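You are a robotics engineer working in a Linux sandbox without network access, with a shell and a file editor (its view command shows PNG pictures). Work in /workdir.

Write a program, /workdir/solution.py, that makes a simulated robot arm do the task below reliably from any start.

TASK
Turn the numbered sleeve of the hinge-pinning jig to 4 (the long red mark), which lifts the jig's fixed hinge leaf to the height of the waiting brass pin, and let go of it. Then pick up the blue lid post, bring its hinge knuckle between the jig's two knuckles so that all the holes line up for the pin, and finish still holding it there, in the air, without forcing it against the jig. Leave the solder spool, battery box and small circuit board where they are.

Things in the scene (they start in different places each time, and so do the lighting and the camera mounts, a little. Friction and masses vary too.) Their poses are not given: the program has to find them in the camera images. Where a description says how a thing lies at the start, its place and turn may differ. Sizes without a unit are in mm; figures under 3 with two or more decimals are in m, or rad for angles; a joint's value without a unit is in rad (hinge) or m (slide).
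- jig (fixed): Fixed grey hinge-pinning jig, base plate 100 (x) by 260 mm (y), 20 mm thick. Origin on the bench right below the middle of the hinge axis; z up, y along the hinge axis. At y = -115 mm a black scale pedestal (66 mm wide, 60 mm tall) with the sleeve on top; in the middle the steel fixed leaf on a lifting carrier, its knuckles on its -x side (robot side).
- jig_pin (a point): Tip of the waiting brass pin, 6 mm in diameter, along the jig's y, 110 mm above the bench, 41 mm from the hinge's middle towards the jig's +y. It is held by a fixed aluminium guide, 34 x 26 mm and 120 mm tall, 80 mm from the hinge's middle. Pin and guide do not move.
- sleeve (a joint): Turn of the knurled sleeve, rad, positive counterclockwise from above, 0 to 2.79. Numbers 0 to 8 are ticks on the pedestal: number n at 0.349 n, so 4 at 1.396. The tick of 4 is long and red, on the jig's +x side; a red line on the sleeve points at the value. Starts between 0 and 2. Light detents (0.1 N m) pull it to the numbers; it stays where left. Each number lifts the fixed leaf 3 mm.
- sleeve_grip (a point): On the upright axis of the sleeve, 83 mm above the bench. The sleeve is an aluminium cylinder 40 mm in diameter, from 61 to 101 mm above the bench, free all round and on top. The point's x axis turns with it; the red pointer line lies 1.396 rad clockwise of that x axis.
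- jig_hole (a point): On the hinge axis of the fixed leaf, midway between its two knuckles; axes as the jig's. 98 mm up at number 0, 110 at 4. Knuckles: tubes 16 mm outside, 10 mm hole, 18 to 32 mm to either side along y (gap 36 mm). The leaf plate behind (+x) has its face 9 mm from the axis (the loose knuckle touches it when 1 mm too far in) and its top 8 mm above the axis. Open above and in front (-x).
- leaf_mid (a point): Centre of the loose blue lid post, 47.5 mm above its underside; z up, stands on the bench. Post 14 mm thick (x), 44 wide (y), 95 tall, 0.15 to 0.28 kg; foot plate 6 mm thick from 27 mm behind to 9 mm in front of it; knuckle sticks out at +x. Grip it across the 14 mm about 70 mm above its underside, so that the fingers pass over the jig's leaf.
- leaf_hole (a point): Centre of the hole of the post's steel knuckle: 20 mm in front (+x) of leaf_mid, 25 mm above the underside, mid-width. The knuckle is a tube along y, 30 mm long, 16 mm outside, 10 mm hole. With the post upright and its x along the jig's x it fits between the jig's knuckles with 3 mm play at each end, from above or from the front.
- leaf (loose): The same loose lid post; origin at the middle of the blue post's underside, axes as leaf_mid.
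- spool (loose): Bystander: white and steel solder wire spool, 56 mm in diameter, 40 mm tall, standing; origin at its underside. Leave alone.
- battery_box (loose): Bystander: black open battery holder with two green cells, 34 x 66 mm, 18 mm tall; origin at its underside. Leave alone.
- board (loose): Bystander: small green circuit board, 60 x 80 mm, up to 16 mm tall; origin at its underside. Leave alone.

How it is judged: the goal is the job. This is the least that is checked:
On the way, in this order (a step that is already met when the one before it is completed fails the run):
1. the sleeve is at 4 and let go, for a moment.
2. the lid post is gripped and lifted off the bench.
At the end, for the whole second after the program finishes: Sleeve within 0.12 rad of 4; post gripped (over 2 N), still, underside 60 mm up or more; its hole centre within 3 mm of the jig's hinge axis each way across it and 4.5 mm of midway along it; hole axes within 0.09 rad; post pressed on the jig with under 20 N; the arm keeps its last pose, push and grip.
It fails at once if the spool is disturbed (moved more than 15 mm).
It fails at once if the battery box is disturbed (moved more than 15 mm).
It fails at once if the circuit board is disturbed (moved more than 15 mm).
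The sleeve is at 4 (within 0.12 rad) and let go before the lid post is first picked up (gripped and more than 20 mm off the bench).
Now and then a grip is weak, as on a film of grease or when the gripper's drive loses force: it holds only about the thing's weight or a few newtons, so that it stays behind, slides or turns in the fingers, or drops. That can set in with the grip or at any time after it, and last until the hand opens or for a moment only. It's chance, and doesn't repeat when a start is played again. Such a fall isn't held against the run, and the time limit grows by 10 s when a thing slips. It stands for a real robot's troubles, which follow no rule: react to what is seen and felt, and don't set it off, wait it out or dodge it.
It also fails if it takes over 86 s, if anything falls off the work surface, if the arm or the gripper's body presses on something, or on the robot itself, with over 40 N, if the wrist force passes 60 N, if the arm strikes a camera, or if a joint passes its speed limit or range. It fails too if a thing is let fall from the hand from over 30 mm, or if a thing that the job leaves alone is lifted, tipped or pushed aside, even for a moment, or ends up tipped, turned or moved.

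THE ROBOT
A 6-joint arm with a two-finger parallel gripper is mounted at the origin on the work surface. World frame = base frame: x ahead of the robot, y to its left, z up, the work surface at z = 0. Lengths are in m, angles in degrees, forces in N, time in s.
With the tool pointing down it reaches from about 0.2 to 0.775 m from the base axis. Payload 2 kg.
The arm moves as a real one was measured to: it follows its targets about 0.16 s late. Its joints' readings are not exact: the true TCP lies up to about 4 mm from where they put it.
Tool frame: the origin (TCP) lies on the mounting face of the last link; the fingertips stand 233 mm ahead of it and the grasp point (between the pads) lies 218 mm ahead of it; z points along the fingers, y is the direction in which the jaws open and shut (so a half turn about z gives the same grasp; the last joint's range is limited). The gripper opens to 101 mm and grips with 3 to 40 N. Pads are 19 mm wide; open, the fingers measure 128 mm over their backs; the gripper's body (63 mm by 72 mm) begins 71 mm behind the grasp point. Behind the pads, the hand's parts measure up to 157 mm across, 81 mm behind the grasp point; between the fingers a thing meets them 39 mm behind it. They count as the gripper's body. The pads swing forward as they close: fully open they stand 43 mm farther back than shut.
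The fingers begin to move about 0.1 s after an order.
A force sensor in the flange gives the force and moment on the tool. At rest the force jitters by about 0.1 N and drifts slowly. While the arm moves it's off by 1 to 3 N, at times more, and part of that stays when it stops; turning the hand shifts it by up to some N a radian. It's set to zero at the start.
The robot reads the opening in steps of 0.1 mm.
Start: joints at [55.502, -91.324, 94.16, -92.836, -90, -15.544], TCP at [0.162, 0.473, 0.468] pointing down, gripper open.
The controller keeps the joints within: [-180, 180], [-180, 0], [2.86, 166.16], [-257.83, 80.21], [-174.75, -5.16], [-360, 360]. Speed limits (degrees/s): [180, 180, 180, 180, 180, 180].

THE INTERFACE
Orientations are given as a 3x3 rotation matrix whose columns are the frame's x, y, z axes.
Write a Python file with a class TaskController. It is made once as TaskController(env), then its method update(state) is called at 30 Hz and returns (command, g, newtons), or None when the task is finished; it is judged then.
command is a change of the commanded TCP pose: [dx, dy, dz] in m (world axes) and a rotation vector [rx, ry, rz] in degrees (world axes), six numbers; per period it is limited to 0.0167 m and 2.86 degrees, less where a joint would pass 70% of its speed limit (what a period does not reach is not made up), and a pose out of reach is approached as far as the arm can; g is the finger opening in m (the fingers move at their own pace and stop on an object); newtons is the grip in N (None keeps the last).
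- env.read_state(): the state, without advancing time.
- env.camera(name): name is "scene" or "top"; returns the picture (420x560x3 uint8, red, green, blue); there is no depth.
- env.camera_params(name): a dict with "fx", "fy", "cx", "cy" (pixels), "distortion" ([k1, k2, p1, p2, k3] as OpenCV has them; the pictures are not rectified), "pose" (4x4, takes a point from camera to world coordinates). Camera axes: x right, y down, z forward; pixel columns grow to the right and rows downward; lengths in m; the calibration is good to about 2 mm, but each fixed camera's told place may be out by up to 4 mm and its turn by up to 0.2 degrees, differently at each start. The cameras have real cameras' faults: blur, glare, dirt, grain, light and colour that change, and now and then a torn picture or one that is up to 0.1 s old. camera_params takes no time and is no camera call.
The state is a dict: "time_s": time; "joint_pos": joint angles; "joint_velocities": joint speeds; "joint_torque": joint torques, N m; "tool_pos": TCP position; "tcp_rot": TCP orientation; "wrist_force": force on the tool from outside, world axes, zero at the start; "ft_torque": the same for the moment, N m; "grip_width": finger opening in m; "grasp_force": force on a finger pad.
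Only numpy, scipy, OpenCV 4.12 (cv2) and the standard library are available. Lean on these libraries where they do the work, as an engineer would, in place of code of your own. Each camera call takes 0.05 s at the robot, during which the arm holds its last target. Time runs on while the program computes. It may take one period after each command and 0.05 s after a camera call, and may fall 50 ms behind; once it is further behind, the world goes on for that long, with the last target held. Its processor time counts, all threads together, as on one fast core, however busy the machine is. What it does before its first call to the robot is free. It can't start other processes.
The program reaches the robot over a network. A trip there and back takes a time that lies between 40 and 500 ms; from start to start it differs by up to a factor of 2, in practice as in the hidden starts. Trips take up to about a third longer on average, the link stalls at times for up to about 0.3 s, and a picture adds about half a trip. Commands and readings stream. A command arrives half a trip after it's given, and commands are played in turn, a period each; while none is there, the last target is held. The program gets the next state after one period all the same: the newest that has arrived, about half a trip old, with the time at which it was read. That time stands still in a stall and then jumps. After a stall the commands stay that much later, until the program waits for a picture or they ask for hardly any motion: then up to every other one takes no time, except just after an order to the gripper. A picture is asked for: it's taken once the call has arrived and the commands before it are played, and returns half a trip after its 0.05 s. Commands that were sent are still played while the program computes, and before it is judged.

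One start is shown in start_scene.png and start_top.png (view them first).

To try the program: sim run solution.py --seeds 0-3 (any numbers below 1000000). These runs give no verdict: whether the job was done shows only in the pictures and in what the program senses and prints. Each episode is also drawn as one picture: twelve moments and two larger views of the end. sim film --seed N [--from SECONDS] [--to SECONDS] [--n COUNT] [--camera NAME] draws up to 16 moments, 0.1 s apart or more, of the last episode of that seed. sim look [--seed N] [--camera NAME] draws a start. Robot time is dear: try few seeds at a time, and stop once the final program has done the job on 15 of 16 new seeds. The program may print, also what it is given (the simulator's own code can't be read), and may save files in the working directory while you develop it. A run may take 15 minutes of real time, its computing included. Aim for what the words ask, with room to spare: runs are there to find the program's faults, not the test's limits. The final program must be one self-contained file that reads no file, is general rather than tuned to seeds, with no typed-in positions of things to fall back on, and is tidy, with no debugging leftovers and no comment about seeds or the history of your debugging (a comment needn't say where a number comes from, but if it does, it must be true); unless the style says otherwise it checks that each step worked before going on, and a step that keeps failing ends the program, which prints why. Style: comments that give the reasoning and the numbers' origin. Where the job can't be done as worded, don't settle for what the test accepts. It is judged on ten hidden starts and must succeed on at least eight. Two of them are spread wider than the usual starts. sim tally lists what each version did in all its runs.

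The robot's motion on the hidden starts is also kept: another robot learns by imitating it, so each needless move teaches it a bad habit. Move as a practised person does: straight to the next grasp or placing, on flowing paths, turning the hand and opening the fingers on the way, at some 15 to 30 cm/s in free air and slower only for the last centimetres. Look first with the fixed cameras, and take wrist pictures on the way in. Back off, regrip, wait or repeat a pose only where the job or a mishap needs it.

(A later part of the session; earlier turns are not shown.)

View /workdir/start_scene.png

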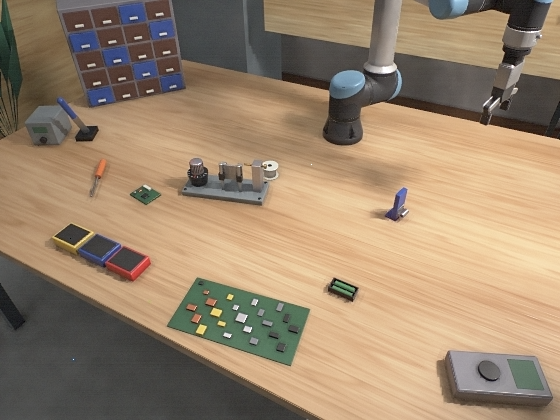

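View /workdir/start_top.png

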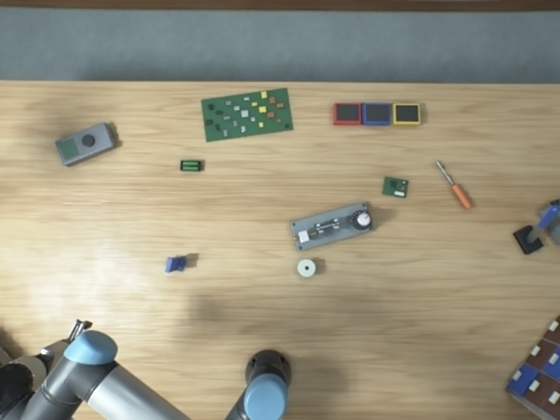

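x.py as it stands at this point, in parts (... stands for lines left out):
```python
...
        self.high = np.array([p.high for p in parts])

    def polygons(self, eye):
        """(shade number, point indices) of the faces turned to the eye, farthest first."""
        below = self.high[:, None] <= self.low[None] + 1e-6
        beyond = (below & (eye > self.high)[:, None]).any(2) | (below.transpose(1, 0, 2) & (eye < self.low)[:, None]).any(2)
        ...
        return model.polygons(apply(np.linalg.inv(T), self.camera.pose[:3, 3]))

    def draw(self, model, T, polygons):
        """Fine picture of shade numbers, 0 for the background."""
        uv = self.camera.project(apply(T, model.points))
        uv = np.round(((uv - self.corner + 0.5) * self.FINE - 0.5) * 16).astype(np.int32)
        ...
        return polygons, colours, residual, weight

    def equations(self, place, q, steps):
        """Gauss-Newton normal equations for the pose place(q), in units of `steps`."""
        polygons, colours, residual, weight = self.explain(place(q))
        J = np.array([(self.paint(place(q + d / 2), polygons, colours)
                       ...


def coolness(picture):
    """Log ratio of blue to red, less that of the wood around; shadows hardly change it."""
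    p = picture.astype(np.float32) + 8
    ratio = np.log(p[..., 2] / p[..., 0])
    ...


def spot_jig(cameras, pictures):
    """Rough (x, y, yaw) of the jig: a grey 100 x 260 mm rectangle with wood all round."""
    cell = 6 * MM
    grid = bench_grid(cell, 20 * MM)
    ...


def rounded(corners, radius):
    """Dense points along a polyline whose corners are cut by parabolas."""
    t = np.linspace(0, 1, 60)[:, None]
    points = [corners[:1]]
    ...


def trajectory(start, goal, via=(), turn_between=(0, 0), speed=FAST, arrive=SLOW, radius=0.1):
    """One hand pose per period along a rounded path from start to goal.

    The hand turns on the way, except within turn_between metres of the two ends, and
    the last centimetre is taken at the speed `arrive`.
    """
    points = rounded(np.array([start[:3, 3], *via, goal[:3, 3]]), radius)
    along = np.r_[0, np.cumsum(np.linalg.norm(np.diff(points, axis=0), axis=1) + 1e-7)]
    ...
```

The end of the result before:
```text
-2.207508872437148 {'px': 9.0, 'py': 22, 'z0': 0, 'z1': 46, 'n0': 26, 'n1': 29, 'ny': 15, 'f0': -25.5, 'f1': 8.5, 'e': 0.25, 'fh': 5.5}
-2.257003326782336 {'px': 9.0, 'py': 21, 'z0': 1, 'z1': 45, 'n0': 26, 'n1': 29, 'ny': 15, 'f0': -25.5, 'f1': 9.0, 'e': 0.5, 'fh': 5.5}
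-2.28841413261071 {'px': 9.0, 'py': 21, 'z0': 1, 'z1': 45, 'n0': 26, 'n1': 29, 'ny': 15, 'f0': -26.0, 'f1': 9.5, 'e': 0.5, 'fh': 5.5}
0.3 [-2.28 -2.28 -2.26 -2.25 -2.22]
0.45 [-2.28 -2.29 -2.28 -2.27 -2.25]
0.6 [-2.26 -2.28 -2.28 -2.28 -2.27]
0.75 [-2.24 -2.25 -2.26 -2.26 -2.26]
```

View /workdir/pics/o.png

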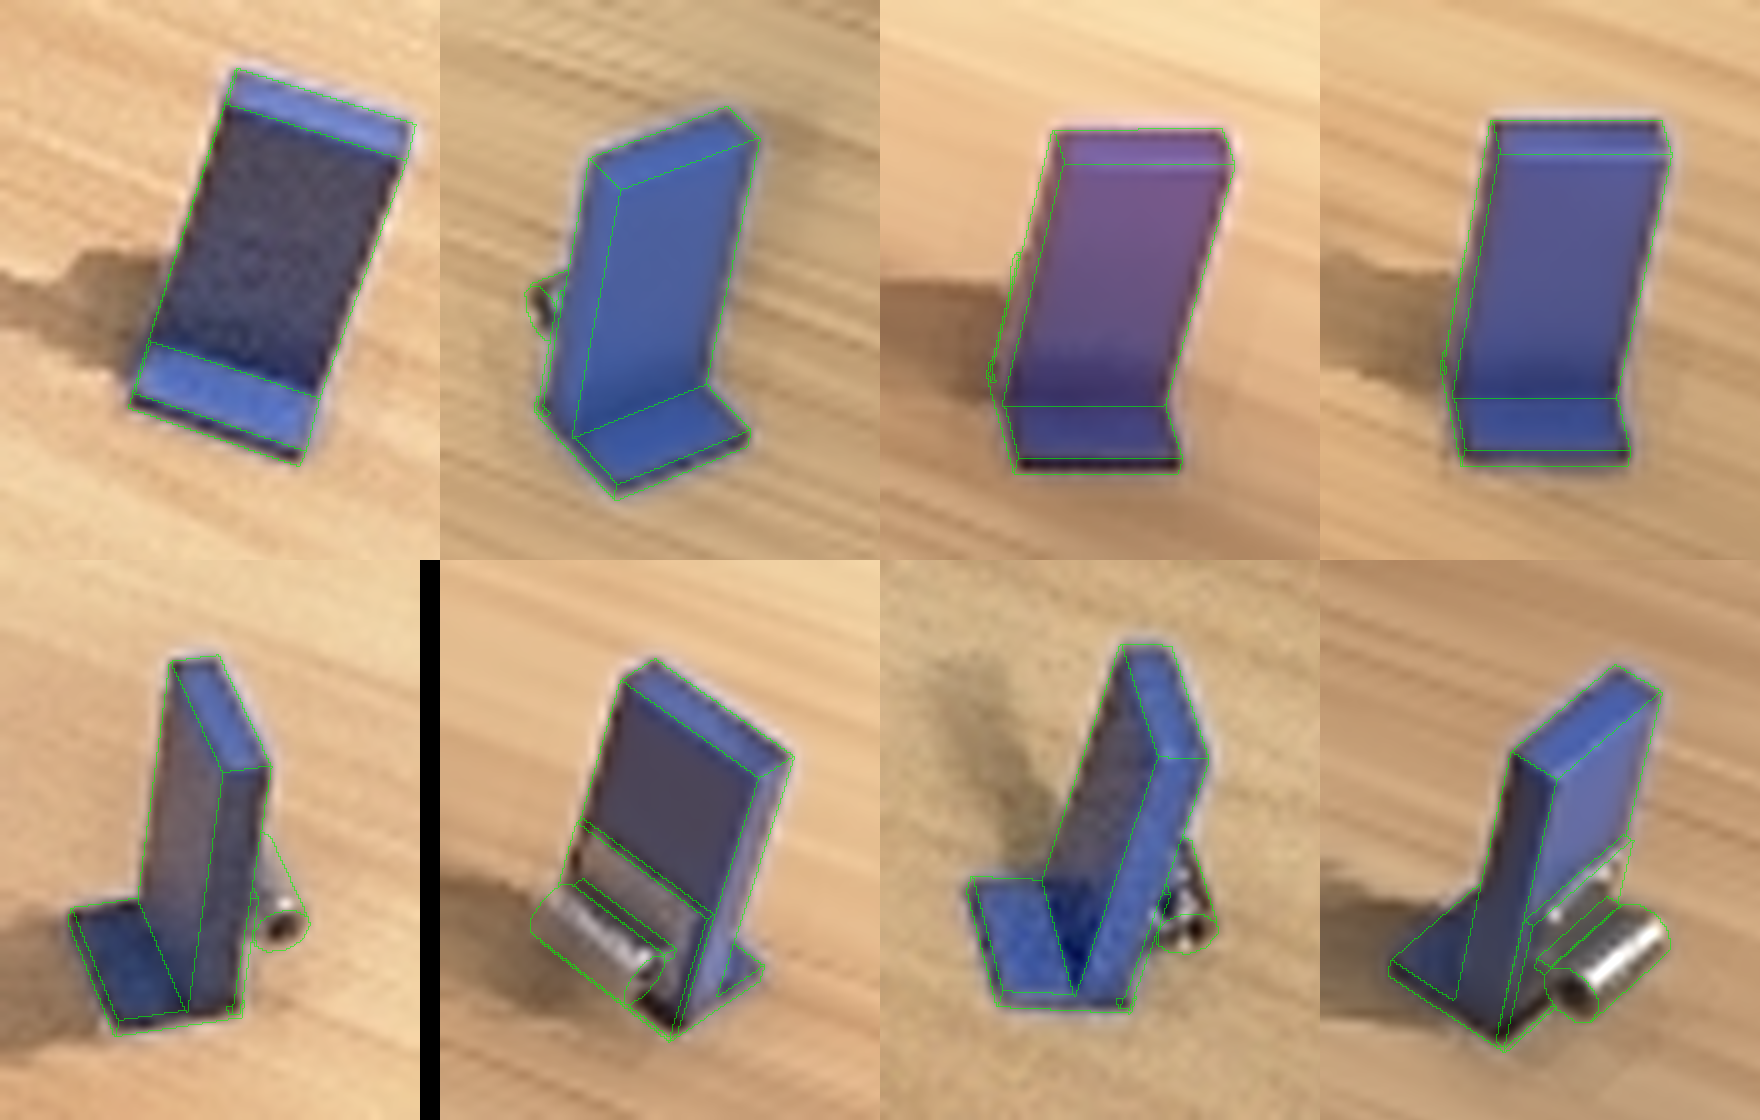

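```bash
cd /workdir; cat > solution.py <<'E'
"""Hinge-pinning jig: set the sleeve to 4, then hold the lid post's knuckle in line with the pin.

The cameras and the arm are each out by several millimetres, more than the hinge allows, so
the final placing rests on measurements relative to the jig:
  * drawn models are fitted to the pictures to find the jig, its pointer and the post;
  * while the hand turns the sleeve, the wrist sensor tells where the sleeve's axis lies in
    the arm's own coordinates, which ties the jig and both cameras to the arm;
  * just in front of the hinge, the scene camera measures how the post sits in the fingers.

Lengths are in m and angles in rad, except that models are given in mm. A "hand" pose is
that of the grasp point, with the tool's axes.
"""
import cv2
import numpy as np
from scipy.ndimage import gaussian_filter1d
from scipy.spatial.transform import Rotation

cv2.setNumThreads(1)              # all threads' time is charged, so more of them gain nothing
MM = 1e-3
UP = np.array([0.0, 0.0, 1.0])

# From the task's description.
PERIOD = 1 / 30
GRASP_AHEAD = 0.218
SLEEVE_AXIS = np.array([0.0, -0.115, 0.0])
SLEEVE_WIDTH = 0.040
SLEEVE_STEP = 0.349
SLEEVE_GOAL = 1.396               # the pointer then lies along the jig's +x
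HINGE = np.array([0.0, 0.0, 0.110])
POST_HOLE = np.array([0.020, 0.0, 0.025])
POST_GRASP = np.array([0.0, 0.0, 0.070])
POST_THICKNESS, POST_WIDTH = 0.014, 0.044


class Failure(Exception):
    """The job cannot go on; the message says why."""


class PostLost(Exception):
    """The post is not, or no longer, between the fingers."""


# ---------------------------------------------------------------- geometry

def pose(position=(0, 0, 0), rotvec=(0, 0, 0)):
    T = np.eye(4)
    T[:3, :3] = cv2.Rodrigues(np.array(rotvec, float))[0]
    T[:3, 3] = position
    return T


def frame(position, rotation):
    T = pose(position)
    T[:3, :3] = rotation
    return T


def apply(T, points):
    return np.asarray(points) @ T[:3, :3].T + T[:3, 3]


def about(point, shift, rotvec):
    """A turn about `point`, followed by a shift."""
    return pose(point + np.asarray(shift), rotvec) @ pose(-point)


def on_bench(q):
    """Upright pose from (x, y, yaw)."""
    return pose((q[0], q[1], 0), (0, 0, q[2]))


def yaw_of(T):
    return np.arctan2(T[1, 0], T[0, 0])


def unit(v):
    return v / np.linalg.norm(v)


def rotvec_between(A, B):
    return Rotation.from_matrix(B[:3, :3] @ A[:3, :3].T).as_rotvec()


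def hand_axes(jaws, fingers=-UP):
    """Tool orientation with the fingers along `fingers`, opening as nearly as can be along `jaws`."""
    x = unit(np.cross(jaws, fingers))
    return np.column_stack([x, np.cross(fingers, x), fingers])


# ---------------------------------------------------------------- models

class Prism:
    """Convex part of a model: an outline drawn out along one axis."""

    def __init__(self, outline, axis, span, paint=None):
        n = len(outline)
        self.points = MM * np.vstack([np.insert(np.array(outline, float), axis, end, axis=1) for end in span])
        self.faces = [np.arange(n), np.arange(n, 2 * n)]
        self.faces += [np.array([i, (i + 1) % n, (i + 1) % n + n, i + n]) for i in range(n)]
        self.centres = np.array([self.points[face].mean(0) for face in self.faces])
        self.normals = self.centres - self.points.mean(0)
        # Faces of one paint that look the same way share a shade; a round side has just one.
        self.shades = [(paint or id(self), k if n == 4 else min(k, 2)) for k in range(n + 2)]


def box(x, y, z, paint=None):
    return Prism([(x[0], y[0]), (x[1], y[0]), (x[1], y[1]), (x[0], y[1])], 2, z, paint)


def cylinder(centre, radius, span, axis=2):
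    a = np.linspace(0, 2 * np.pi, 20 if radius > 10 else 10, endpoint=False)
    return Prism(np.c_[np.cos(a), np.sin(a)] * radius + centre, axis, span)


class Model:
    def __init__(self, parts):
        self.parts = parts
        self.points = np.vstack([part.points for part in parts])
        self.starts = np.cumsum([0] + [len(part.points) for part in parts])
        self.low = np.array([part.points.min(0) for part in parts])
        self.high = np.array([part.points.max(0) for part in parts])

    def polygons(self, eye):
        """(shade number, point indices) of the faces turned to the eye, farthest first."""
        # Part i lies beyond part j if a plane between their boxes has the eye on j's side.
        below = self.high[:, None] <= self.low[None] + 1e-6
        above = below.transpose(1, 0, 2)
        beyond = ((below & (eye > self.high)[:, None]) | (above & (eye < self.low)[:, None])).any(2)
        must_precede = beyond & ~beyond.T
        left, numbers, polygons = list(range(len(self.parts))), {}, []
        while left:
            i = left.pop(int(np.argmin(must_precede[np.ix_(left, left)].sum(0))))
            part = self.parts[i]
            for k in np.flatnonzero(((eye - part.centres) * part.normals).sum(1) > 0):
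                number = numbers.setdefault(part.shades[k], len(numbers) + 1)
                polygons.append((number, part.faces[k] + self.starts[i]))
        return polygons

    def near(self, points, margin):
        """Whether any of the points comes within `margin` of a part's box."""
        points = points[:, None]
        return ((points > self.low - margin) & (points < self.high + margin)).all(2).any()


def jig_model(hinge_height):
    """Sizes that the task does not give (plate offset, screws, waist, carrier) were fitted to pictures."""
    return Model(
        [box((-45.5, 54.5), (-154.5, 104.5), (0, 20))]
        + [cylinder((x, y), 5.3, (20, 21.5)) for x in (-36.3, 45.3) for y in (-145.7, 95.3)]
        + [cylinder((0, -115), r, span) for r, span in ((26, (20, 54)), (33, (54, 60)), (20, (60, 101)))]
        + [box((-17, 17), (67, 93), (20, 120))]
        + [cylinder((20, y), 5.5, (20, 119)) for y in (-27.5, 27.5)]
        + [box((9, 13), (-32, 32), (hinge_height - 42, hinge_height + 8))]
        + [cylinder((0, hinge_height), 8, span, axis=1) for span in ((-32, -18), (18, 32))])


JIG_AT_START, JIG_AT_FOUR = jig_model(101), jig_model(110)
# About half a millimetre under size, which fits the pictures best; the steel parts that
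# carry the knuckle were sized from pictures too.
POST = Model([box((-26.3, 9), (-21.5, 21.5), (0, 5.5), "blue"), box((-6.5, 6.5), (-21.5, 21.5), (5.5, 94.5), "blue"),
              box((6.5, 9), (-20.5, 20.5), (5.5, 45), "steel"), box((9, 12), (-15, 15), (23, 28), "steel"),
              cylinder((20, 25), 8, (-15, 15), axis=1)])
# What the hand hides of a post that it holds, in the post's frame.
FINGERS_ON_POST = Model([box((7, 20), (-10, 10), (55, 90)), box((-24, 26), (-11, 11), (95, 150))])
# Ways the post can lie, as turns from upright. From its outline: on either side, on its
# back (foot and top), and on its front (knuckle and top, or knuckle and foot).
UPRIGHT = [(0, 0, 0)]
FALLEN = np.radians([(90, 0, 0), (-90, 0, 0), (0, -77, 0), (0, 107, 0), (0, 41, 0)]).tolist()


# ---------------------------------------------------------------- fitting models to pictures

class Camera:
    def __init__(self, params, blur, halo):
        self.focal = np.array([params["fx"], params["fy"]])
        self.centre = np.array([params["cx"], params["cy"]])
        self.distortion = params["distortion"]
        self.pose = np.array(params["pose"], float)
        # Brightness is blurred by `blur` pixels, and sharpening leaves a halo along edges.
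        soft, wide = (cv2.getGaussianKernel(7, sigma) for sigma in (blur, np.hypot(blur, 1.0)))
        self.smear = ((1 + halo) * soft @ soft.T - halo * wide @ wide.T).astype(np.float32)

    def project(self, points):
        """Pixels of world points; cv2.projectPoints would spend its time on unused Jacobians."""
        p = (points - self.pose[:3, 3]) @ self.pose[:3, :3]
        x, y = p[..., 0] / p[..., 2], p[..., 1] / p[..., 2]
        k1, k2, p1, p2, k3 = self.distortion
        r2 = x * x + y * y
        scale = 1 + r2 * (k1 + r2 * (k2 + r2 * k3)) + 2 * (p1 * y + p2 * x)
        return np.stack([x * scale + p2 * r2, y * scale + p1 * r2], -1) * self.focal + self.centre

    def sample(self, image, points):
        """The image's values at a 2-D array of world points."""
        pixels = self.project(points).astype(np.float32)
        return cv2.remap(image, pixels, None, cv2.INTER_LINEAR, borderMode=cv2.BORDER_REPLICATE)


class Match:
    """Compares a drawing of a model with the patch of a picture around pose T.

    Light and colours change, so each face's colour is solved for by least squares and only
    the shape counts. Smooth shading and glare are filtered out on both sides.
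    """
    FINE = 5                      # drawing steps per pixel
    COLOUR_BLUR = 1.6             # pixels, fitted: the cameras smear colour more than brightness

    def __init__(self, camera, picture, model, T, margin=7):
        self.camera, self.model = camera, model
        pixels = camera.project(apply(T, model.points))
        limit = np.array(picture.shape[1::-1])
        self.corner = np.clip(pixels.min(0).astype(int) - margin, 0, limit - 8)
        end = np.clip(pixels.max(0).astype(int) + margin + 1, self.corner + 8, limit)
        w, h = self.size = tuple(end - self.corner)
        self.patch = picture[self.corner[1]:end[1], self.corner[0]:end[0]].astype(np.float32)
        planes = cv2.split(cv2.cvtColor(self.patch, cv2.COLOR_RGB2YCrCb))
        self.target = np.array([self.detail(plane).ravel() for plane in planes])
        self.mask = np.ones(h * w, np.float32)
        self.pixel_of = np.arange(h * w, dtype=np.int32).reshape(h, w).repeat(self.FINE, 0).repeat(self.FINE, 1)

    @staticmethod
    def detail(image):
        return image - 0.85 * cv2.blur(image, (9, 9))

    def soften(self, image, plane):
        if plane == 0:
            return cv2.filter2D(image, -1, self.camera.smear)
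        return cv2.GaussianBlur(image, (0, 0), self.COLOUR_BLUR)

    def polygons(self, model, T):
        return model.polygons(apply(np.linalg.inv(T), self.camera.pose[:3, 3]))

    def draw(self, model, T, polygons):
        """Fine picture of shade numbers, 0 for the background."""
        pixels = self.camera.project(apply(T, model.points))
        sixteenths = np.round(((pixels - self.corner + 0.5) * self.FINE - 0.5) * 16).astype(np.int32)
        shades = np.zeros(self.pixel_of.shape, np.uint8)
        for shade, face in polygons:
            cv2.fillConvexPoly(shades, sixteenths[face], shade, shift=4)
        return shades

    def ignore(self, model, T):
        """Leave out the pixels that another thing covers, and their neighbours."""
        covered = (self.draw(model, T, self.polygons(model, T)) > 0).astype(np.float32)
        covered = cv2.resize(covered, self.size, interpolation=cv2.INTER_AREA)
        self.mask *= cv2.dilate(covered, np.ones((3, 3))).ravel() < 0.7

    def paint(self, T, polygons, colours):
        shades = self.draw(self.model, T, polygons)
        planes = []
        for plane, values in enumerate(colours):
            fine = cv2.LUT(shades, np.resize(values, 256).astype(np.float32))
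            coarse = cv2.resize(fine, self.size, interpolation=cv2.INTER_AREA)
            planes.append(self.soften(self.detail(coarse), plane).ravel())
        return np.array(planes)

    def variance(self, planes):
        """Per plane, over the pixels in use; the floor stands for rounding noise."""
        return planes ** 2 @ self.mask / max(self.mask.sum(), 1) + 0.3

    def explain(self, T):
        """The polygons at pose T, their best colours, and what is left of the patch."""
        polygons = self.polygons(self.model, T)
        (w, h), n = self.size, max(shade for shade, _ in polygons) + 1
        counts = np.bincount((self.pixel_of * n + self.draw(self.model, T, polygons)).ravel(), minlength=h * w * n)
        cover = self.detail(counts.reshape(h, w, n).astype(np.float32) / self.FINE ** 2)
        bright, colour = (self.soften(cover, plane).reshape(-1, n) for plane in (0, 1))
        colours, residual = [], []
        for A, target in zip((bright, colour, colour), self.target):
            used = A.T * self.mask
            colours.append(np.linalg.solve(used @ A + 1e-3 * np.eye(n), used @ target))
            residual.append(target - A @ colours[-1])
        return polygons, colours, np.array(residual)

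    def cost(self, T):
        """Log of the share of the patch's contrast that stays unexplained: 0 for no likeness."""
        mean = self.target @ self.mask / max(self.mask.sum(), 1)
        return np.log(self.variance(self.explain(T)[2]) / self.variance(self.target - mean[:, None])).mean()

    def equations(self, place, q, steps):
        """Gauss-Newton normal equations for the pose place(q), in units of `steps`."""
        polygons, colours, residual = self.explain(place(q))
        J = np.array([(self.paint(place(q + d / 2), polygons, colours)
                       - self.paint(place(q - d / 2), polygons, colours)).ravel() for d in np.diag(steps)])
        # Cauchy weights, as highlights and shadows are not in the model.
        weighted = J * (self.mask / (self.variance(residual)[:, None] + residual ** 2 / 3)).ravel()
        return weighted @ J.T, weighted @ residual.ravel()


def cost(matches, T):
    return np.mean([match.cost(T) for match in matches])


def fit(matches, place, q, steps, rounds=10):
    """Refine the parameters q of the pose place(q). `steps` each move the drawing by about half a pixel."""
    q, steps = np.array(q, float), np.array(steps)
    for _ in range(rounds):
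        H, g = map(sum, zip(*(match.equations(place, q, steps) for match in matches)))
        move = np.linalg.solve(H + 0.01 * np.eye(len(q)), g)
        # The colours are held during a step, which makes it fall short: stretch it.
        q += np.clip(1.3 * move, -3, 3) * steps
        if np.abs(move).max() < 0.05:
            break
    return q


# ---------------------------------------------------------------- finding things

# Costs above these mean "not seen". Good fits in practice pictures scored well below them.
JIG_SEEN, POST_SEEN, HELD_POST_SEEN = -0.5, -1.1, -0.8


def bench_grid(cell, z):
    """World points at height z in front of the robot, and which of them it can reach."""
    x, y = np.meshgrid(np.arange(0.0, 0.9, cell), np.arange(-0.75, 0.75, cell), indexing="ij")
    return np.dstack([x, y, np.full_like(x, z)]), (np.hypot(x, y) > 0.2) & (np.hypot(x, y) < 0.79)


def coolness(picture):
    """Log ratio of blue to red, less that of the wood around; shadows hardly change it."""
    p = picture.astype(np.float32) + 8
    ratio = np.log(p[..., 2] / p[..., 0])
    wood = cv2.medianBlur(np.clip(ratio[::4, ::4] * 100 + 128, 0, 255).astype(np.uint8), 31)
    return ratio - cv2.resize(wood.astype(np.float32) / 100 - 1.28, ratio.shape[::-1])


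def spot_jig(cameras, pictures):
    """Rough (x, y, yaw) of the jig: a grey 100 x 260 mm rectangle with wood all round."""
    cell = 6 * MM
    grid, reach = bench_grid(cell, 20 * MM)
    # The top view counts more, as the jig's tall parts hide less of the plate in it.
    grey = sum(share * np.clip(cameras[name].sample(coolness(pictures[name]), grid), 0, 0.4)
               for name, share in (("top", 0.7), ("scene", 0.3)))
    u, v = np.meshgrid(*2 * [np.arange(-28, 29) * cell], indexing="ij")
    best_score, best = -np.inf, None
    for yaw in np.radians(np.arange(-88, 90, 4)):          # half a turn: the knuckles face the robot
        x, y = np.abs(u * np.cos(yaw) + v * np.sin(yaw)), np.abs(v * np.cos(yaw) - u * np.sin(yaw))
        plate = (x < 0.05) & (y < 0.13)
        rim = (x < 0.068) & (y < 0.148) & ~plate
        score = cv2.filter2D(grey, -1, (plate / plate.sum() - rim / rim.sum()).astype(np.float32)) * reach
        i = np.unravel_index(score.argmax(), score.shape)
        if score[i] > best_score:
            origin = apply(on_bench([*grid[i][:2], yaw]), -JIG_AT_START.parts[0].points.mean(0))
            best_score, best = score[i], np.array([*origin[:2], yaw])
    return best


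def find_jig(cameras, pictures):
    """The jig's (x, y, yaw) for each camera, as their calibrations differ; None if in doubt."""
    q, found = spot_jig(cameras, pictures), {}
    for name in ("top", "scene"):
        match = Match(cameras[name], pictures[name], JIG_AT_START, on_bench(q))
        q = found[name] = fit([match], on_bench, q, (1.5 * MM, 1.5 * MM, 0.012), rounds=15)
        if match.cost(on_bench(q)) > JIG_SEEN:
            return None
    return found if (np.abs(found["top"] - found["scene"]) < (0.025, 0.025, 0.03)).all() else None


def read_sleeve(cameras, pictures, jig):
    """The sleeve's turn, from its pointer line in the given pictures; None if no line stands out."""
    turns = np.radians(np.arange(-20.0, 340.0))
    outward = np.c_[np.cos(turns - SLEEVE_GOAL), np.sin(turns - SLEEVE_GOAL), 0 * turns]

    def ring(name, radii, heights):
        """Brightness and redness along the line, for each turn. Redness is 0 for grey and for wood."""
        line = np.array([SLEEVE_AXIS + MM * (r * outward + z * UP) for r, z in np.broadcast(radii, heights)])
        planes = cv2.cvtColor(pictures[name].astype(np.float32), cv2.COLOR_RGB2YCrCb)
        bright, cr, cb = cameras[name].sample(planes, apply(jig, line)).mean(0).T
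        red = gaussian_filter1d(cr + 0.7 * cb, 5, mode="wrap")
        return bright / bright.mean(), red - np.median(red)

    # Each clue is divided by about its usual peak, times 2 for the less exact ones.
    score = ring("scene", np.linspace(7, 16, 7), 101)[1] / 12
    # The line runs on down the sleeve's side, which only helps where that faces the camera.
    facing = outward @ unit(apply(np.linalg.inv(jig), cameras["scene"].pose[:3, 3]) * (1, 1, 0))
    score += ring("scene", 20.5, np.linspace(72, 96, 9))[1] / 8 * np.clip(4 * facing - 0.6, 0, 1)
    if "top" in pictures:
        bright, red = ring("top", np.linspace(7, 16, 7), 101)
        score += red / 5 + gaussian_filter1d(bright, 11, order=2, mode="wrap") * 11 ** 2 / 0.05
    best = score[:200].argmax()                            # the sleeve's range, and 20 degrees each way
    return turns[best] if score[best] > 0.25 else None


def spot_post(cameras, pictures, heights):
    """Rough (x, y) of the post: a small patch where both cameras see blue at the given heights."""
    grid, reach = bench_grid(5 * MM, 0)
    both = 1
    for name, picture in pictures.items():
        p = picture.astype(np.float32) + 8
        # Cooler than the grey jig, and more blue than green, unlike the circuit boards.
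        blue = np.clip(np.minimum(coolness(picture) - 0.3, 2 * np.log(p[..., 2] / p[..., 1])), 0, 0.6)
        both = both * np.sqrt(np.mean([cameras[name].sample(blue, grid + z * UP) for z in heights], axis=0))
    score = (cv2.GaussianBlur(both, (0, 0), 2) - cv2.GaussianBlur(both, (0, 0), 10)) * reach
    return grid[np.unravel_index(score.argmax(), score.shape)][:2]


def resting(rest, q):
    """Pose of the post lying as `rest`, with its middle above (x, y) and turned by yaw."""
    T = pose(rotvec=rest) @ pose((0, 0, -0.045))
    return on_bench(q) @ pose(-apply(T, POST.points)[:, 2].min() * UP) @ T


def fit_post(cameras, pictures, jig, xy, rests, yaws):
    """The best (cost, pose) of a post resting near xy, with the matches used."""
    matches = [Match(cameras[name], picture, POST, on_bench([*xy, 0]), 10 if rests == UPRIGHT else 20)
               for name, picture in pictures.items()]
    if rests == UPRIGHT:
        for match in matches:
            match.ignore(JIG_AT_FOUR, jig)
    guesses = [(rest, [*xy, yaw]) for rest in rests for yaw in yaws]
    # All guesses get a short refinement, and the best few a full one.
    for rounds, keep in ((2, 4), (8, 1)):
        guesses = [(rest, fit(matches, lambda q: resting(rest, q), q, (2 * MM, 2 * MM, 0.06), rounds))
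                   for rest, q in guesses]
        guesses = sorted(guesses, key=lambda guess: cost(matches, resting(*guess)))[:keep]
    T = resting(*guesses[0])
    return cost(matches, T), T, matches


def find_post(cameras, pictures, jig, may_have_fallen=False):
    """The post's pose, or None."""
    yaws = np.radians(np.arange(0, 360, 30))
    xy = spot_post(cameras, pictures, (0.02, 0.05, 0.08))
    best_cost, best, _ = fit_post(cameras, pictures, jig, xy, UPRIGHT, yaws)
    if may_have_fallen:
        xy = spot_post(cameras, pictures, (0.01, 0.02, 0.035))
        lying_cost, lying, matches = fit_post(cameras, pictures, jig, xy, FALLEN, yaws)
        if lying_cost < best_cost:
            best_cost, best = lying_cost, lying
    return best if best_cost < POST_SEEN else None


def slid(q):
    """The post's shift in the fingers (along its y and z, and a turn), all that flat pads allow."""
    return about(POST_GRASP, (0, q[0], q[1]), (q[2], 0, 0))


def find_held_post(camera, picture, jig, unslid, last):
    """The parameters of slid() for the post in the hand, or None. `last` is the latest estimate."""
    match = Match(camera, picture, POST, unslid @ slid(last), margin=8)
    match.ignore(FINGERS_ON_POST, unslid)
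    match.ignore(JIG_AT_FOUR, jig)

    def place(q):
        return unslid @ slid(q)

    guesses = [last + (y * MM, z * MM, turn) for y in (-5, 0, 5) for z in range(-28, 9, 4) for turn in (-0.15, 0, 0.15)]
    guesses = [last] + sorted(guesses, key=lambda q: match.cost(place(q)))[:2]
    q = min((fit([match], place, q, (1.2 * MM, 1.5 * MM, 0.03)) for q in guesses), key=lambda q: match.cost(place(q)))
    return q if match.cost(place(q)) < HELD_POST_SEEN else None


# ---------------------------------------------------------------- paths

FAST = 0.28                       # m/s in free air
SLOW = 0.06                       # m/s for the last centimetre
ACCELERATION = 0.7                # m/s^2
TURN_RATE = np.radians(80)        # just under the interface's 2.86 degrees a period


def rounded(corners, radius):
    """Dense points along a polyline whose corners are cut by parabolas."""
    t = np.linspace(0, 1, 60)[:, None]
    points = [corners[:1]]
    for before, corner, after in zip(corners, corners[1:], corners[2:]):
        a, b = (corner + (end - corner) * min(0.5, radius / (np.linalg.norm(end - corner) + 1e-9))
                for end in (before, after))
        points.append((1 - t) ** 2 * a + 2 * t * (1 - t) * corner + t ** 2 * b)
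    return np.vstack(points + [corners[-1:]])


def trajectory(start, goal, via=(), straight=(0, 0), speed=FAST, arrive=SLOW, turn_rate=TURN_RATE):
    """One hand pose per period along a rounded path from start to goal.

    The hand turns on the way, except over the `straight` lengths at the two ends, and the
    last centimetre is taken at the speed `arrive`.
    """
    points = rounded(np.array([start[:3, 3], *via, goal[:3, 3]]), radius=0.08)
    along = np.r_[0, np.cumsum(np.linalg.norm(np.diff(points, axis=0), axis=1) + 1e-7)]
    length = along[-1]
    s = np.linspace(0, length, 400)
    turn = rotvec_between(start, goal)
    first, last = np.minimum(straight, 0.4 * length)
    turned = gaussian_filter1d(np.clip((s - first) / (length - first - last), 0, 1), 6, mode="nearest")
    turned = (turned - turned[0]) / (turned[-1] - turned[0])
    # Speed is planned over a measure of distance in which turning at turn_rate counts as `speed`.
    step = np.maximum(np.diff(s), np.diff(turned) * np.linalg.norm(turn) * speed / turn_rate)
    u = np.r_[0, np.cumsum(step)]
    limit = np.where(u[-1] - u < 0.01, min(arrive, speed), speed)
    limit[[0, -1]] = 0
    v = np.sqrt((limit ** 2 + 2 * ACCELERATION * np.abs(u[:, None] - u)).min(1))
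    times = np.r_[0, np.cumsum(2 * step / (v[1:] + v[:-1]))]
    at = np.interp(np.arange(1, np.ceil(times[-1] / PERIOD) + 1) * PERIOD, times, s)
    positions = np.column_stack([np.interp(at, along, c) for c in points.T])
    turns = Rotation.from_rotvec(np.outer(np.interp(at, s, turned), turn)).as_matrix()
    return [frame(p, R @ start[:3, :3]) for p, R in zip(positions, turns)]


# ---------------------------------------------------------------- the job

TRIES = 4
CRUISE = 0.19                     # grasp point's height at which the fingertips clear the jig by 5 cm
FINGER_ROOM = 0.028               # added to a thing's width: 14 mm a side for camera and arm errors
# The wrist's moment is far steadier than its force. Divided by the lever from the sensor to
# the pads (moment over force, measured on the sleeve) it gives the sideways push on them.
SENSOR_LEVER = 0.322
HAND_STIFFNESS = 32e3             # N/m between the joints' readings and the pads, measured on the sleeve
# Where the jaws point, from the jig's x, when the sleeve reaches 4: the scene camera then
# sees the pointer between the fingers.
JAWS_AT_FOUR = np.radians(75)
STANDOFF = 0.028                  # in front of the hinge: 12 mm of air between the knuckles
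DEPTH = -0.5 * MM                 # the hole's aim along the jig's x; the leaf plate is met at +1 mm


class TaskController:
    """The job is written as a generator that yields once a period, after setting the hand's target."""

    def __init__(self, env):
        self.env = env
        self.cameras = {"top": Camera(env.camera_params("top"), blur=0.8, halo=0),
                        "scene": Camera(env.camera_params("scene"), blur=0.55, halo=0.6)}
        self.state = env.read_state()
        self.hand = self.sent = self.start = self.measured_hand()
        self.opening, self.squeeze = self.state["grip_width"], 10
        self.jig = self.post = self.post_home = None
        self.holding = False
        self.job = self.run()

    def update(self, state):
        self.state = state
        try:
            next(self.job)
        except StopIteration:
            return None
        except Failure as failure:
            print(f"Stopped: {failure}.")
            return None
        shift = apply(self.hand, -GRASP_AHEAD * UP) - apply(self.sent, -GRASP_AHEAD * UP)
        turn = np.degrees(rotvec_between(self.sent, self.hand))
        self.sent = self.hand
        return np.r_[shift, turn], self.opening, self.squeeze

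    def run(self):
        turn = self.survey()
        yield from self.set_sleeve(turn)
        for _ in range(TRIES):
            try:
                if self.post[2, 2] < 0.95:
                    yield from self.stand_post_up()
                unslid = yield from self.pick_post()
                if (yield from self.line_up(unslid)):
                    print("Done: the sleeve is at 4 and the post is held in line with the pin.")
                    return
            except PostLost as lost:
                print(f"Recovering: {lost}.")
            yield from self.find_post_again()
        raise Failure("the post keeps slipping or will not line up")

    # ---- senses and moves

    def measured_hand(self):
        return frame(self.state["tool_pos"], self.state["tcp_rot"]) @ pose(GRASP_AHEAD * UP)

    def side_force(self, free_moment):
        """Level force on the pads of the upright hand, given the moment when nothing touched them."""
        return np.cross(UP, self.state["ft_torque"] - free_moment) / SENSOR_LEVER

    def look(self, *names):
        return {name: self.env.camera(name) for name in names}

    def tick(self):
        yield
        if self.holding and self.state["grip_width"] < POST_THICKNESS - 0.005:
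            self.holding = False
            raise PostLost("the post slipped out of the fingers")

    def wait(self, seconds):
        for _ in range(round(seconds / PERIOD)):
            yield from self.tick()

    def wait_until(self, condition, seconds=2.5):
        """Returns whether the condition came true. The limit covers a slow link that also stalls."""
        for _ in range(round(seconds / PERIOD)):
            if condition():
                return True
            yield from self.tick()
        return False

    def move(self, goal, **how):
        for self.hand in trajectory(self.hand, goal, **how):
            yield from self.tick()

    def arrived(self, within=1.5 * MM):
        return np.linalg.norm((self.measured_hand() - self.hand)[:3, 3]) < within

    def settle(self):
        """Wait for the hand to arrive. Commands that the controller cut short are not made
        up by it, so if the hand stops elsewhere, send it the rest of the way."""
        for _ in range(2):
            if (yield from self.wait_until(self.arrived, 1.5)):
                return
            goal, self.hand = self.hand, self.measured_hand()
            self.sent = self.hand
            yield from self.move(goal, speed=0.1, turn_rate=TURN_RATE / 2)
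        raise Failure("the hand cannot reach its target")

    def nearer_grip(self, goal, last_joint_limit=230):
        """Of a hand pose and its half turn, the one with less turning, unless that would wind the
        last joint so far (degrees) that half a turn more could not follow."""
        swing = np.arctan2(goal[1, 3], goal[0, 3]) - np.arctan2(self.hand[1, 3], self.hand[0, 3])

        def effort(option):
            twist = rotvec_between(self.hand, option) @ self.hand[:3, 2]
            last_joint = self.state["joint_pos"][5] + np.degrees(twist + swing)
            return max(abs(last_joint), last_joint_limit), abs(twist)

        return min(goal, goal @ pose(rotvec=np.pi * UP), key=effort)

    def reach(self, goal, **how):
        """Go to a grasp in one arc: up out of where the hand is, across, and in along the fingers."""
        via = [goal[:3, 3] - goal[:3, 2] * (goal[2, 3] - CRUISE) / goal[2, 2]]
        rise = max(CRUISE - self.hand[2, 3], 0)
        if rise > 0.01:
            via.insert(0, self.hand[:3, 3] - rise * self.hand[:3, 2] / -self.hand[2, 2])
        yield from self.move(goal, via=via, straight=(min(rise, 0.04), 0.06), **how)

    def close_on(self, width, newtons):
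        """Close the fingers; returns whether they stopped on something of that width."""
        self.opening, self.squeeze = 0.0, newtons
        yield from self.wait_until(lambda: self.state["grasp_force"] > 1.5 and self.state["grip_width"] < width + 0.012
                                   or self.state["grip_width"] < width - 0.005)
        return width - 0.005 < self.state["grip_width"] < width + 0.012

    def let_go(self, opening):
        """Open the fingers, and wait for their 0.1 s delay and for the pads to part from the thing."""
        self.holding, self.opening = False, opening
        yield from self.wait(0.3)

    # ---- looking

    def survey(self):
        """Find the jig and the post from the start pose. Returns the sleeve's turn."""
        for _ in range(TRIES):
            pictures = self.look("top", "scene")
            found = find_jig(self.cameras, pictures)
            if found is None:
                missing = "jig"
                continue
            # The slanting scene view makes more of its calibration error than the top view does.
            self.jig = on_bench((0.65, 0.65, 0.5) * found["top"] + (0.35, 0.35, 0.5) * found["scene"])
            for name, camera in self.cameras.items():
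                camera.pose[:2, 3] += self.jig[:2, 3] - found[name][:2]
            turn = read_sleeve(self.cameras, pictures, self.jig)
            self.post = find_post(self.cameras, pictures, self.jig)
            if turn is not None and self.post is not None:
                # The detents hold the sleeve at a number, which is more exact than the reading.
                return SLEEVE_STEP * np.clip(round(turn / SLEEVE_STEP), 0, 8)
            missing = "sleeve's pointer" if turn is None else "post"
        raise Failure(f"the cameras do not show the {missing}")

    def find_post_again(self):
        """After a slip or a put-down: find where, and how, the post now lies."""
        yield from self.let_go(POST_THICKNESS + FINGER_ROOM)
        here = self.hand[:3, 3]
        above = np.r_[here[:2], max(here[2], CRUISE)]
        yield from self.move(frame(above, self.hand[:3, :3]), arrive=FAST)
        # Often it still stands where it stood, and the scene camera can tell from here.
        if self.post[2, 2] > 0.95:
            yield from self.wait(0.2)
            likeness, post, _ = fit_post(self.cameras, self.look("scene"), self.jig, self.post[:2, 3],
                                         UPRIGHT, yaw_of(self.post) + np.array([-0.4, 0, 0.4]))
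            if likeness < POST_SEEN - 0.5:
                self.post = post
                return
        # Otherwise both cameras are needed, and from the start pose the arm hides nothing.
        yield from self.move(self.nearer_grip(self.start, 150), arrive=FAST)
        yield from self.settle()
        for _ in range(2):
            self.post = find_post(self.cameras, self.look("top", "scene"), self.jig, may_have_fallen=True)
            if self.post is not None:
                return
        raise Failure("the post fell and is not to be seen lying flat on the bench within reach")

    # ---- the sleeve

    def sleeve_grip(self, turn):
        """Hand pose on the sleeve. At 80 mm the fingertips stay 10 mm above the pedestal."""
        jaws = self.jig @ pose(rotvec=(JAWS_AT_FOUR + turn - SLEEVE_GOAL) * UP)
        return frame(apply(self.jig, SLEEVE_AXIS + 0.080 * UP), hand_axes(jaws[:3, 0]))

    def set_sleeve(self, turn):
        self.opening = SLEEVE_WIDTH + FINGER_ROOM
        yield from self.reach(self.nearer_grip(self.sleeve_grip(turn)))
        for _ in range(TRIES):
            yield from self.turn_sleeve(SLEEVE_GOAL - turn)
            yield from self.let_go(SLEEVE_WIDTH + FINGER_ROOM)
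            for _ in range(TRIES):
                turn = read_sleeve(self.cameras, self.look("scene"), self.jig)
                if turn is not None:
                    break
            else:
                raise Failure("the sleeve's pointer cannot be seen after the turn")
            # Let go this near, the detent of 4 has it; the next ones are 0.349 away.
            if abs(turn - SLEEVE_GOAL) < 0.11:
                return
            print(f"Recovering: the sleeve stopped at {turn / SLEEVE_STEP:.1f}.")
            yield from self.move(self.nearer_grip(self.sleeve_grip(turn)), arrive=FAST)
        raise Failure("the sleeve will not stay at 4")

    def turn_sleeve(self, angle):
        """Grip and turn the sleeve, giving way sideways, and learn from that where its axis is."""
        yield from self.wait(0.1)
        self.opening, self.squeeze = 0.0, 10               # gently, while the hand is still off centre
        moments = [self.state["ft_torque"]]
        while self.state["grip_width"] > SLEEVE_WIDTH + FINGER_ROOM - 0.004 and len(moments) < 60:
            moments.append(self.state["ft_torque"])
            yield
        free_moment = np.mean(moments[-3:], axis=0)
        if not (yield from self.close_on(SLEEVE_WIDTH, 10)):
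            raise Failure("the fingers did not close on the sleeve")

        still = self.hand[:3, :3]
        turning = [T[:3, :3] for T in trajectory(self.hand, frame(self.hand[:3, 3], pose(rotvec=angle * UP)[:3, :3] @ still),
                                                 arrive=FAST, turn_rate=0.8 * TURN_RATE)]
        directions, offsets = [], []
        axis = apply(self.jig, SLEEVE_AXIS)
        for k, rotation in enumerate([still] * 8 + turning + turning[-1:] * 4):
            # Where the hand would be free of load. It comes from readings of one instant, so
            # following it is stable however late they are. If one finger has stalled short,
            # the sleeve lies further off by half the extra opening.
            hand, force = self.measured_hand(), self.side_force(free_moment)
            jaws = hand[:3, 1]
            stall = max(self.state["grip_width"] - SLEEVE_WIDTH, 0) / 2 * np.clip(force @ jaws, -1, 1)
            unloaded = hand[:3, 3] + force / HAND_STIFFNESS + stall * jaws
            step = np.clip(0.35 * (unloaded - self.hand[:3, 3]), -MM, MM) * (1, 1, 0)
            self.hand = frame(self.hand[:3, 3] + step, rotation)
            if k == 7:
                self.squeeze = 25
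            if k > 7:
                directions.append(jaws[:2])
                offsets.append(jaws[:2] @ (unloaded - axis)[:2])
            yield
        # The axis lies midway between the pads in every direction that the jaws passed through.
        # The small ridge keeps the old estimate along a direction that a short turn hardly probed.
        A = np.array(directions)
        shift = np.linalg.solve(A.T @ A + 0.05 * np.eye(2), A.T @ offsets)
        for T in (self.jig, self.post, *(camera.pose for camera in self.cameras.values())):
            T[:2, 3] += shift

    # ---- the post

    def grip_post(self, goal, width, **how):
        """Reach for the post and grip it. Returns the post's pose in the hand."""
        self.opening = width + FINGER_ROOM
        yield from self.reach(goal, **how)
        yield from self.wait(0.1)
        if not (yield from self.close_on(width, 35)):
            raise PostLost("the fingers did not close on the post")
        self.holding = True
        return np.linalg.inv(goal) @ self.post

    def pick_post(self):
        if self.post_home is None:
            self.post_home = self.post
        goal = self.nearer_grip(frame(apply(self.post, POST_GRASP), hand_axes(self.post[:3, 0])))
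        return (yield from self.grip_post(goal, POST_THICKNESS))

    def hand_for(self, held, x):
        """Hand pose that puts the post upright with its hole x beyond the middle of the hinge."""
        return self.jig @ pose(HINGE - POST_HOLE + (x, 0, 0)) @ np.linalg.inv(held)

    def carry(self, goal, before, **how):
        """Lift the post and bring it by way of `before` to the goal, over the jig if that is in the way."""
        here = self.hand[:3, 3]
        route = apply(np.linalg.inv(self.jig), np.linspace(here, before, 30) * (1, 1, 0) + 0.1 * UP)
        # The post sweeps 35 mm as it turns. Its underside hangs 70 mm below the grasp point, so
        # it passes 45 mm above the tallest bystander, or 25 mm above the jig.
        height = 0.215 if JIG_AT_FOUR.near(route, 0.045) else 0.155
        via = [np.r_[here[:2], max(here[2], height)], np.r_[before[:2], max(before[2], height)]]
        yield from self.move(goal, via=via, straight=(0.03, 0.02), **how)

    def put_down(self, held, post, **how):
        """Stand the post at the given pose and let go. The grip is eased for the last
        centimetres, so that if the bench comes early the post slides in the pads."""
        goal = pose(2 * MM * UP) @ post @ np.linalg.inv(held)
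        yield from self.carry(pose(0.02 * UP) @ goal, goal[:3, 3], **how)
        yield from self.settle()
        self.squeeze = 12
        yield from self.move(goal, speed=0.04)
        yield from self.wait(0.2)
        yield from self.let_go(self.state["grip_width"] + FINGER_ROOM)
        self.post = post

    def stand_post_up(self):
        """Grip a fallen post with the hand slanted halfway between straight down and along the
        post. Once the post is upright, the hand is slanted as much and still clears the bench."""
        across = int(abs(self.post[2, 1]) < abs(self.post[2, 0]))         # the post's level axis
        width = (POST_THICKNESS, POST_WIDTH)[across]
        fingers = unit(-UP - self.post[:3, 2])
        point = apply(self.post, 0.060 * UP)
        point[2] = max(point[2], 0.025)                    # the fingertips' corners reach 17 mm lower
        goal = self.nearer_grip(frame(point, hand_axes(self.post[:3, across], fingers)), 130)
        # The fingers' backs are 14 mm outside the pads.
        outline = [(0, side * (width / 2 + FINGER_ROOM / 2 + 0.014), z) for side in (-1, 0, 1)
                   for z in np.arange(-0.2, 0.016, 0.015)]
        if JIG_AT_FOUR.near(apply(np.linalg.inv(self.jig) @ goal, outline), 0.008):
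            raise Failure("the post has fallen too close to the jig to be gripped")
        # Slanting swings the wrist far, so turn at a rate that all joints can follow.
        held = yield from self.grip_post(goal, width, speed=0.2, turn_rate=0.7 * TURN_RATE)
        # Its first place is known to be free. With the fingers pointing outward there, it is in reach.
        home = self.post_home[:2, 3]
        yaw = np.arctan2(home[1], home[0]) - np.arctan2(held[2, 1], held[2, 0])
        yield from self.put_down(held, on_bench([*home, yaw]), speed=0.2, turn_rate=0.7 * TURN_RATE)
        raise PostLost("the post is standing again and must be gripped afresh")

    def measure_slide(self, unslid, last):
        """How the post sits in the fingers now, as parameters of slid(), or None."""
        yield from self.settle()
        for _ in range(2):
            picture = self.look("scene")["scene"]
            yield from self.tick()
            slide = find_held_post(self.cameras["scene"], picture, self.jig, self.hand @ unslid, last)
            if slide is not None:
                return slide
        return None

    def line_up(self, unslid):
        """Bring the knuckle into the hinge. Returns True when it is there; otherwise puts the post back."""
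        slide, depth = np.zeros(3), DEPTH
        goal = self.hand_for(unslid, -STANDOFF)
        yield from self.carry(goal, goal[:3, 3] - 0.04 * self.jig[:3, 0])
        inside, free_moment = False, None
        for _ in range(2 * TRIES):
            seen = yield from self.measure_slide(unslid, slide)
            # Slid further than this, the post has too little of the pads on it to be trusted.
            if seen is None or (np.abs(seen) > (0.014, 0.022, 0.4)).any():
                break
            moved = np.abs(apply(slid(seen), POST_HOLE) - apply(slid(slide), POST_HOLE)).max()
            turned, slide = abs(seen[2] - slide[2]), seen
            held = unslid @ slid(slide)
            if not inside:
                # Line up first, then go straight in, slowly, since a touch is felt late.
                free_moment = self.state["ft_torque"]
                yield from self.move(self.hand_for(held, depth), via=[self.hand_for(held, -STANDOFF + 0.004)[:3, 3]],
                                     straight=(0, 0.02), speed=0.05, arrive=0.03)
                inside = True
                continue
            push = self.side_force(free_moment) @ self.jig[:3, :3]
            if moved < 1.5 * MM and turned < 0.04 and np.abs(push).max() < 2:
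                return True
            if push[0] < -2 and moved < 1.5 * MM and depth > -3 * MM:
                depth -= 1.5 * MM                          # it lies against the leaf plate
            elif moved > 4 * MM or np.abs(push).max() > 2:
                inside = False                             # it slid far or is caught: start again from in front
                yield from self.move(pose(-STANDOFF * self.jig[:3, 0]) @ self.hand, speed=0.06)
                continue
            yield from self.move(self.hand_for(held, depth), speed=0.03)
        print("Recovering: the post does not sit still and square in the fingers.")
        yield from self.move(pose(-0.05 * self.jig[:3, 0]) @ self.hand)
        yield from self.put_down(unslid @ slid(slide), self.post_home)
        return False
E
cat > dev.py <<'E'

# ---- development wrapper
import pickle,os,time as _t
np.set_printoptions(suppress=True,precision=2,linewidth=200)
Base=TaskController
_fh=find_held_post
def find_held_post(cam,pic,jig,uns,last):
    q=_fh(cam,pic,jig,uns,last)
    CUR.rec['held'].append((pic,jig.copy(),uns,last,q,cam.pose.copy()))
    if q is not None:
        m=Match(cam,pic,POST,uns@slid(last),8);m.ignore(FINGERS_ON_POST,uns);m.ignore(JIG_AT_FOUR,jig)
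        print(' held t=%.1f'%CUR.state['time_s'],q*[1e3,1e3,57.3],'cost %.2f'%m.cost(uns@slid(q)),'grip %.1f'%CUR.state['grasp_force'])
    else: print(' held None')
    return q
_rs=read_sleeve
def read_sleeve(c,p,j):
    t=_rs(c,p,j);print(' sleeve',None if t is None else round(np.degrees(t)),'t=%.1f'%CUR.state['time_s']);return t
class TaskController(Base):
    def __init__(s,env):
        global CUR;CUR=s
        s.rec={'log':[],'pics':[],'held':[],'cp':{n:env.camera_params(n) for n in('top','scene')}};super().__init__(env)
    def look(s,*n):
        p=super().look(*n);s.rec['pics'].append((s.state['time_s'],p,s.jig if s.jig is None else s.jig.copy(),{k:c.pose.copy() for k,c in s.cameras.items()}));return p
    def update(s,st):
        s.rec['log'].append((s.hand.copy(),s.opening,s.squeeze,st))
        r=super().update(st)
        if r is None:
            n=len([f for f in os.listdir('data') if f.startswith('r')]);pickle.dump(s.rec,open(f'data/r{n}.pkl','wb'));print(' rec',n)
        return r
    def turn_sleeve(s,a):
        j=s.jig.copy();yield from super().turn_sleeve(a);print(' jig',j[:2,3]*1e3,round(yaw_of(j)*57.3),'shift',(s.jig-j)[:2,3]*1e3,'post',s.post[:2,3]*1e3,round(yaw_of(s.post)*57.3))
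    def touch(s,d,far):
        yield from s.wait(.6);h0=s.hand.copy();m0=s.state['ft_torque'];f0=s.state['wrist_force'][2];tr=[]
        for i in range(int(far/.004*30)+15):
            s.hand=pose(d*.004/30)@s.hand;yield
            f=-(s.side_force(m0)@d) if abs(d[2])<.5 else s.state['wrist_force'][2]-f0
            tr.append(((s.measured_hand()-h0)[:3,3]@d*1e3,f))
            if f>(2 if abs(d[2])<.5 else 5):break
        else: tr=None
        yield from s.move(h0,speed=.04)
        if tr is None:return np.nan
        x,f=tr[-1];return x-f/(25 if abs(d[2])<.5 else 40)
    def run(s):
        yield from super().run()
        print(' finished t=%.1f'%s.state['time_s'])
        if not PROBE:return
        X,Y=s.jig[:3,0],s.jig[:3,1];H=s.hand.copy()
        a=yield from s.touch(X,.005);b=yield from s.touch(Y,.007);c=yield from s.touch(-Y,.007)
        yield from s.move(pose(.021*UP)@H,speed=.06);yield from s.move(pose(.021*UP+.012*Y+(a-1.5)*MM*X)@H,speed=.06)
        d=yield from s.touch(-UP,.01)
        print(' TRUE x %.1f y %.1f (play %.1f) z %.1f'%(1-a,(c-b)/2,b+c,d-5))
E
(cat solution.py dev.py; echo PROBE=True) > x.py; sim run x.py --seeds 0-3
```

```text
seed 0: ran (26.71 s, 0.97 s of it while the program computed)
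  peaks (forces smoothed over 0.04 s; joint_speed as a share of its limit): {'wrist_N': 14.08, 'joint_speed': 0.59}
  printed:
     sleeve 38 t=0.0
     jig [609.71 -43.28] -17 shift [-1.22  2.43] post [500.32 410.  ] -174
     sleeve 74 t=7.0
     held t=14.3 [3.64 1.76 0.7 ] cost -2.04 grip 32.6
     held t=15.7 [ 3.11  0.89 -0.59] cost -1.99 grip 32.6
     held t=16.3 [ 2.78  0.47 -1.1 ] cost -2.00 grip 32.6
    Done: the sleeve is at 4 and the post is held in line with the pin.
     finished t=16.3
     TRUE x 0.4 y 1.2 (play 6.4) z -0.3
     rec 1
seed 1: ran (27.46 s, 0.99 s of it while the program computed)
  peaks (forces smoothed over 0.04 s; joint_speed as a share of its limit): {'wrist_N': 18.51, 'joint_speed': 0.54}
  printed:
     sleeve 22 t=0.0
     jig [667.98  32.34] 15 shift [-0.91 -3.08] post [481.01 257.98] -123
     sleeve 79 t=7.5
     held t=14.1 [-2.62 -0.07 -0.69] cost -1.44 grip 32.1
     held t=15.5 [-2.89 -3.29 -0.16] cost -1.53 grip 32.1
     held t=16.4 [-2.91 -3.13 -0.83] cost -1.65 grip 32.1
    Done: the sleeve is at 4 and the post is held in line with the pin.
     finished t=16.4
     TRUE x -0.2 y 1.1 (play 6.5) z 2.7
     rec 2
seed 2: ran (27.37 s, 0.92 s of it while the program computed)
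  peaks (forces smoothed over 0.04 s; joint_speed as a share of its limit): {'wrist_N': 37.48, 'joint_speed': 0.68}
  printed:
     sleeve 15 t=0.0
     jig [ 449.25 -143.17] -14 shift [-6.5  -0.79] post [494.94 289.22] -149
     sleeve 85 t=7.7
     held t=15.3 [-2.5   3.03  0.92] cost -2.17 grip 30.2
     held t=17.1 [-2.28  3.53 -0.11] cost -1.99 grip 30.2
    Done: the sleeve is at 4 and the post is held in line with the pin.
     finished t=17.1
     TRUE x -0.8 y 0.3 (play 6.2) z -2.8
     rec 0
seed 3: ran (31.52 s, 0.82 s of it while the program computed)
  peaks (forces smoothed over 0.04 s; joint_speed as a share of its limit): {'wrist_N': 19.07, 'joint_speed': 0.62}
  printed:
     sleeve 0 t=0.0
     jig [ 577.33 -115.3 ] 3 shift [-2.5   3.54] post [463.91 335.66] -150
     sleeve 81 t=8.0
    Recovering: the post slipped out of the fingers.
     held t=19.7 [-0.82  1.6   0.42] cost -2.02 grip 31.6
     held t=21.3 [-0.5   0.33  0.31] cost -1.98 grip 31.6
    Done: the sleeve is at 4 and the post is held in line with the pin.
     finished t=21.3
     TRUE x -0.1 y 0.2 (play 6.4) z -1.6
     rec 3
seed 0 drawn, picture: /workdir/pics/film_13_0.png
seed 1 drawn, picture: /workdir/pics/film_13_1.png
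seed 2 drawn, picture: /workdir/pics/film_13_2.png
seed 3 drawn, picture: /workdir/pics/film_13_3.png
4 run
```

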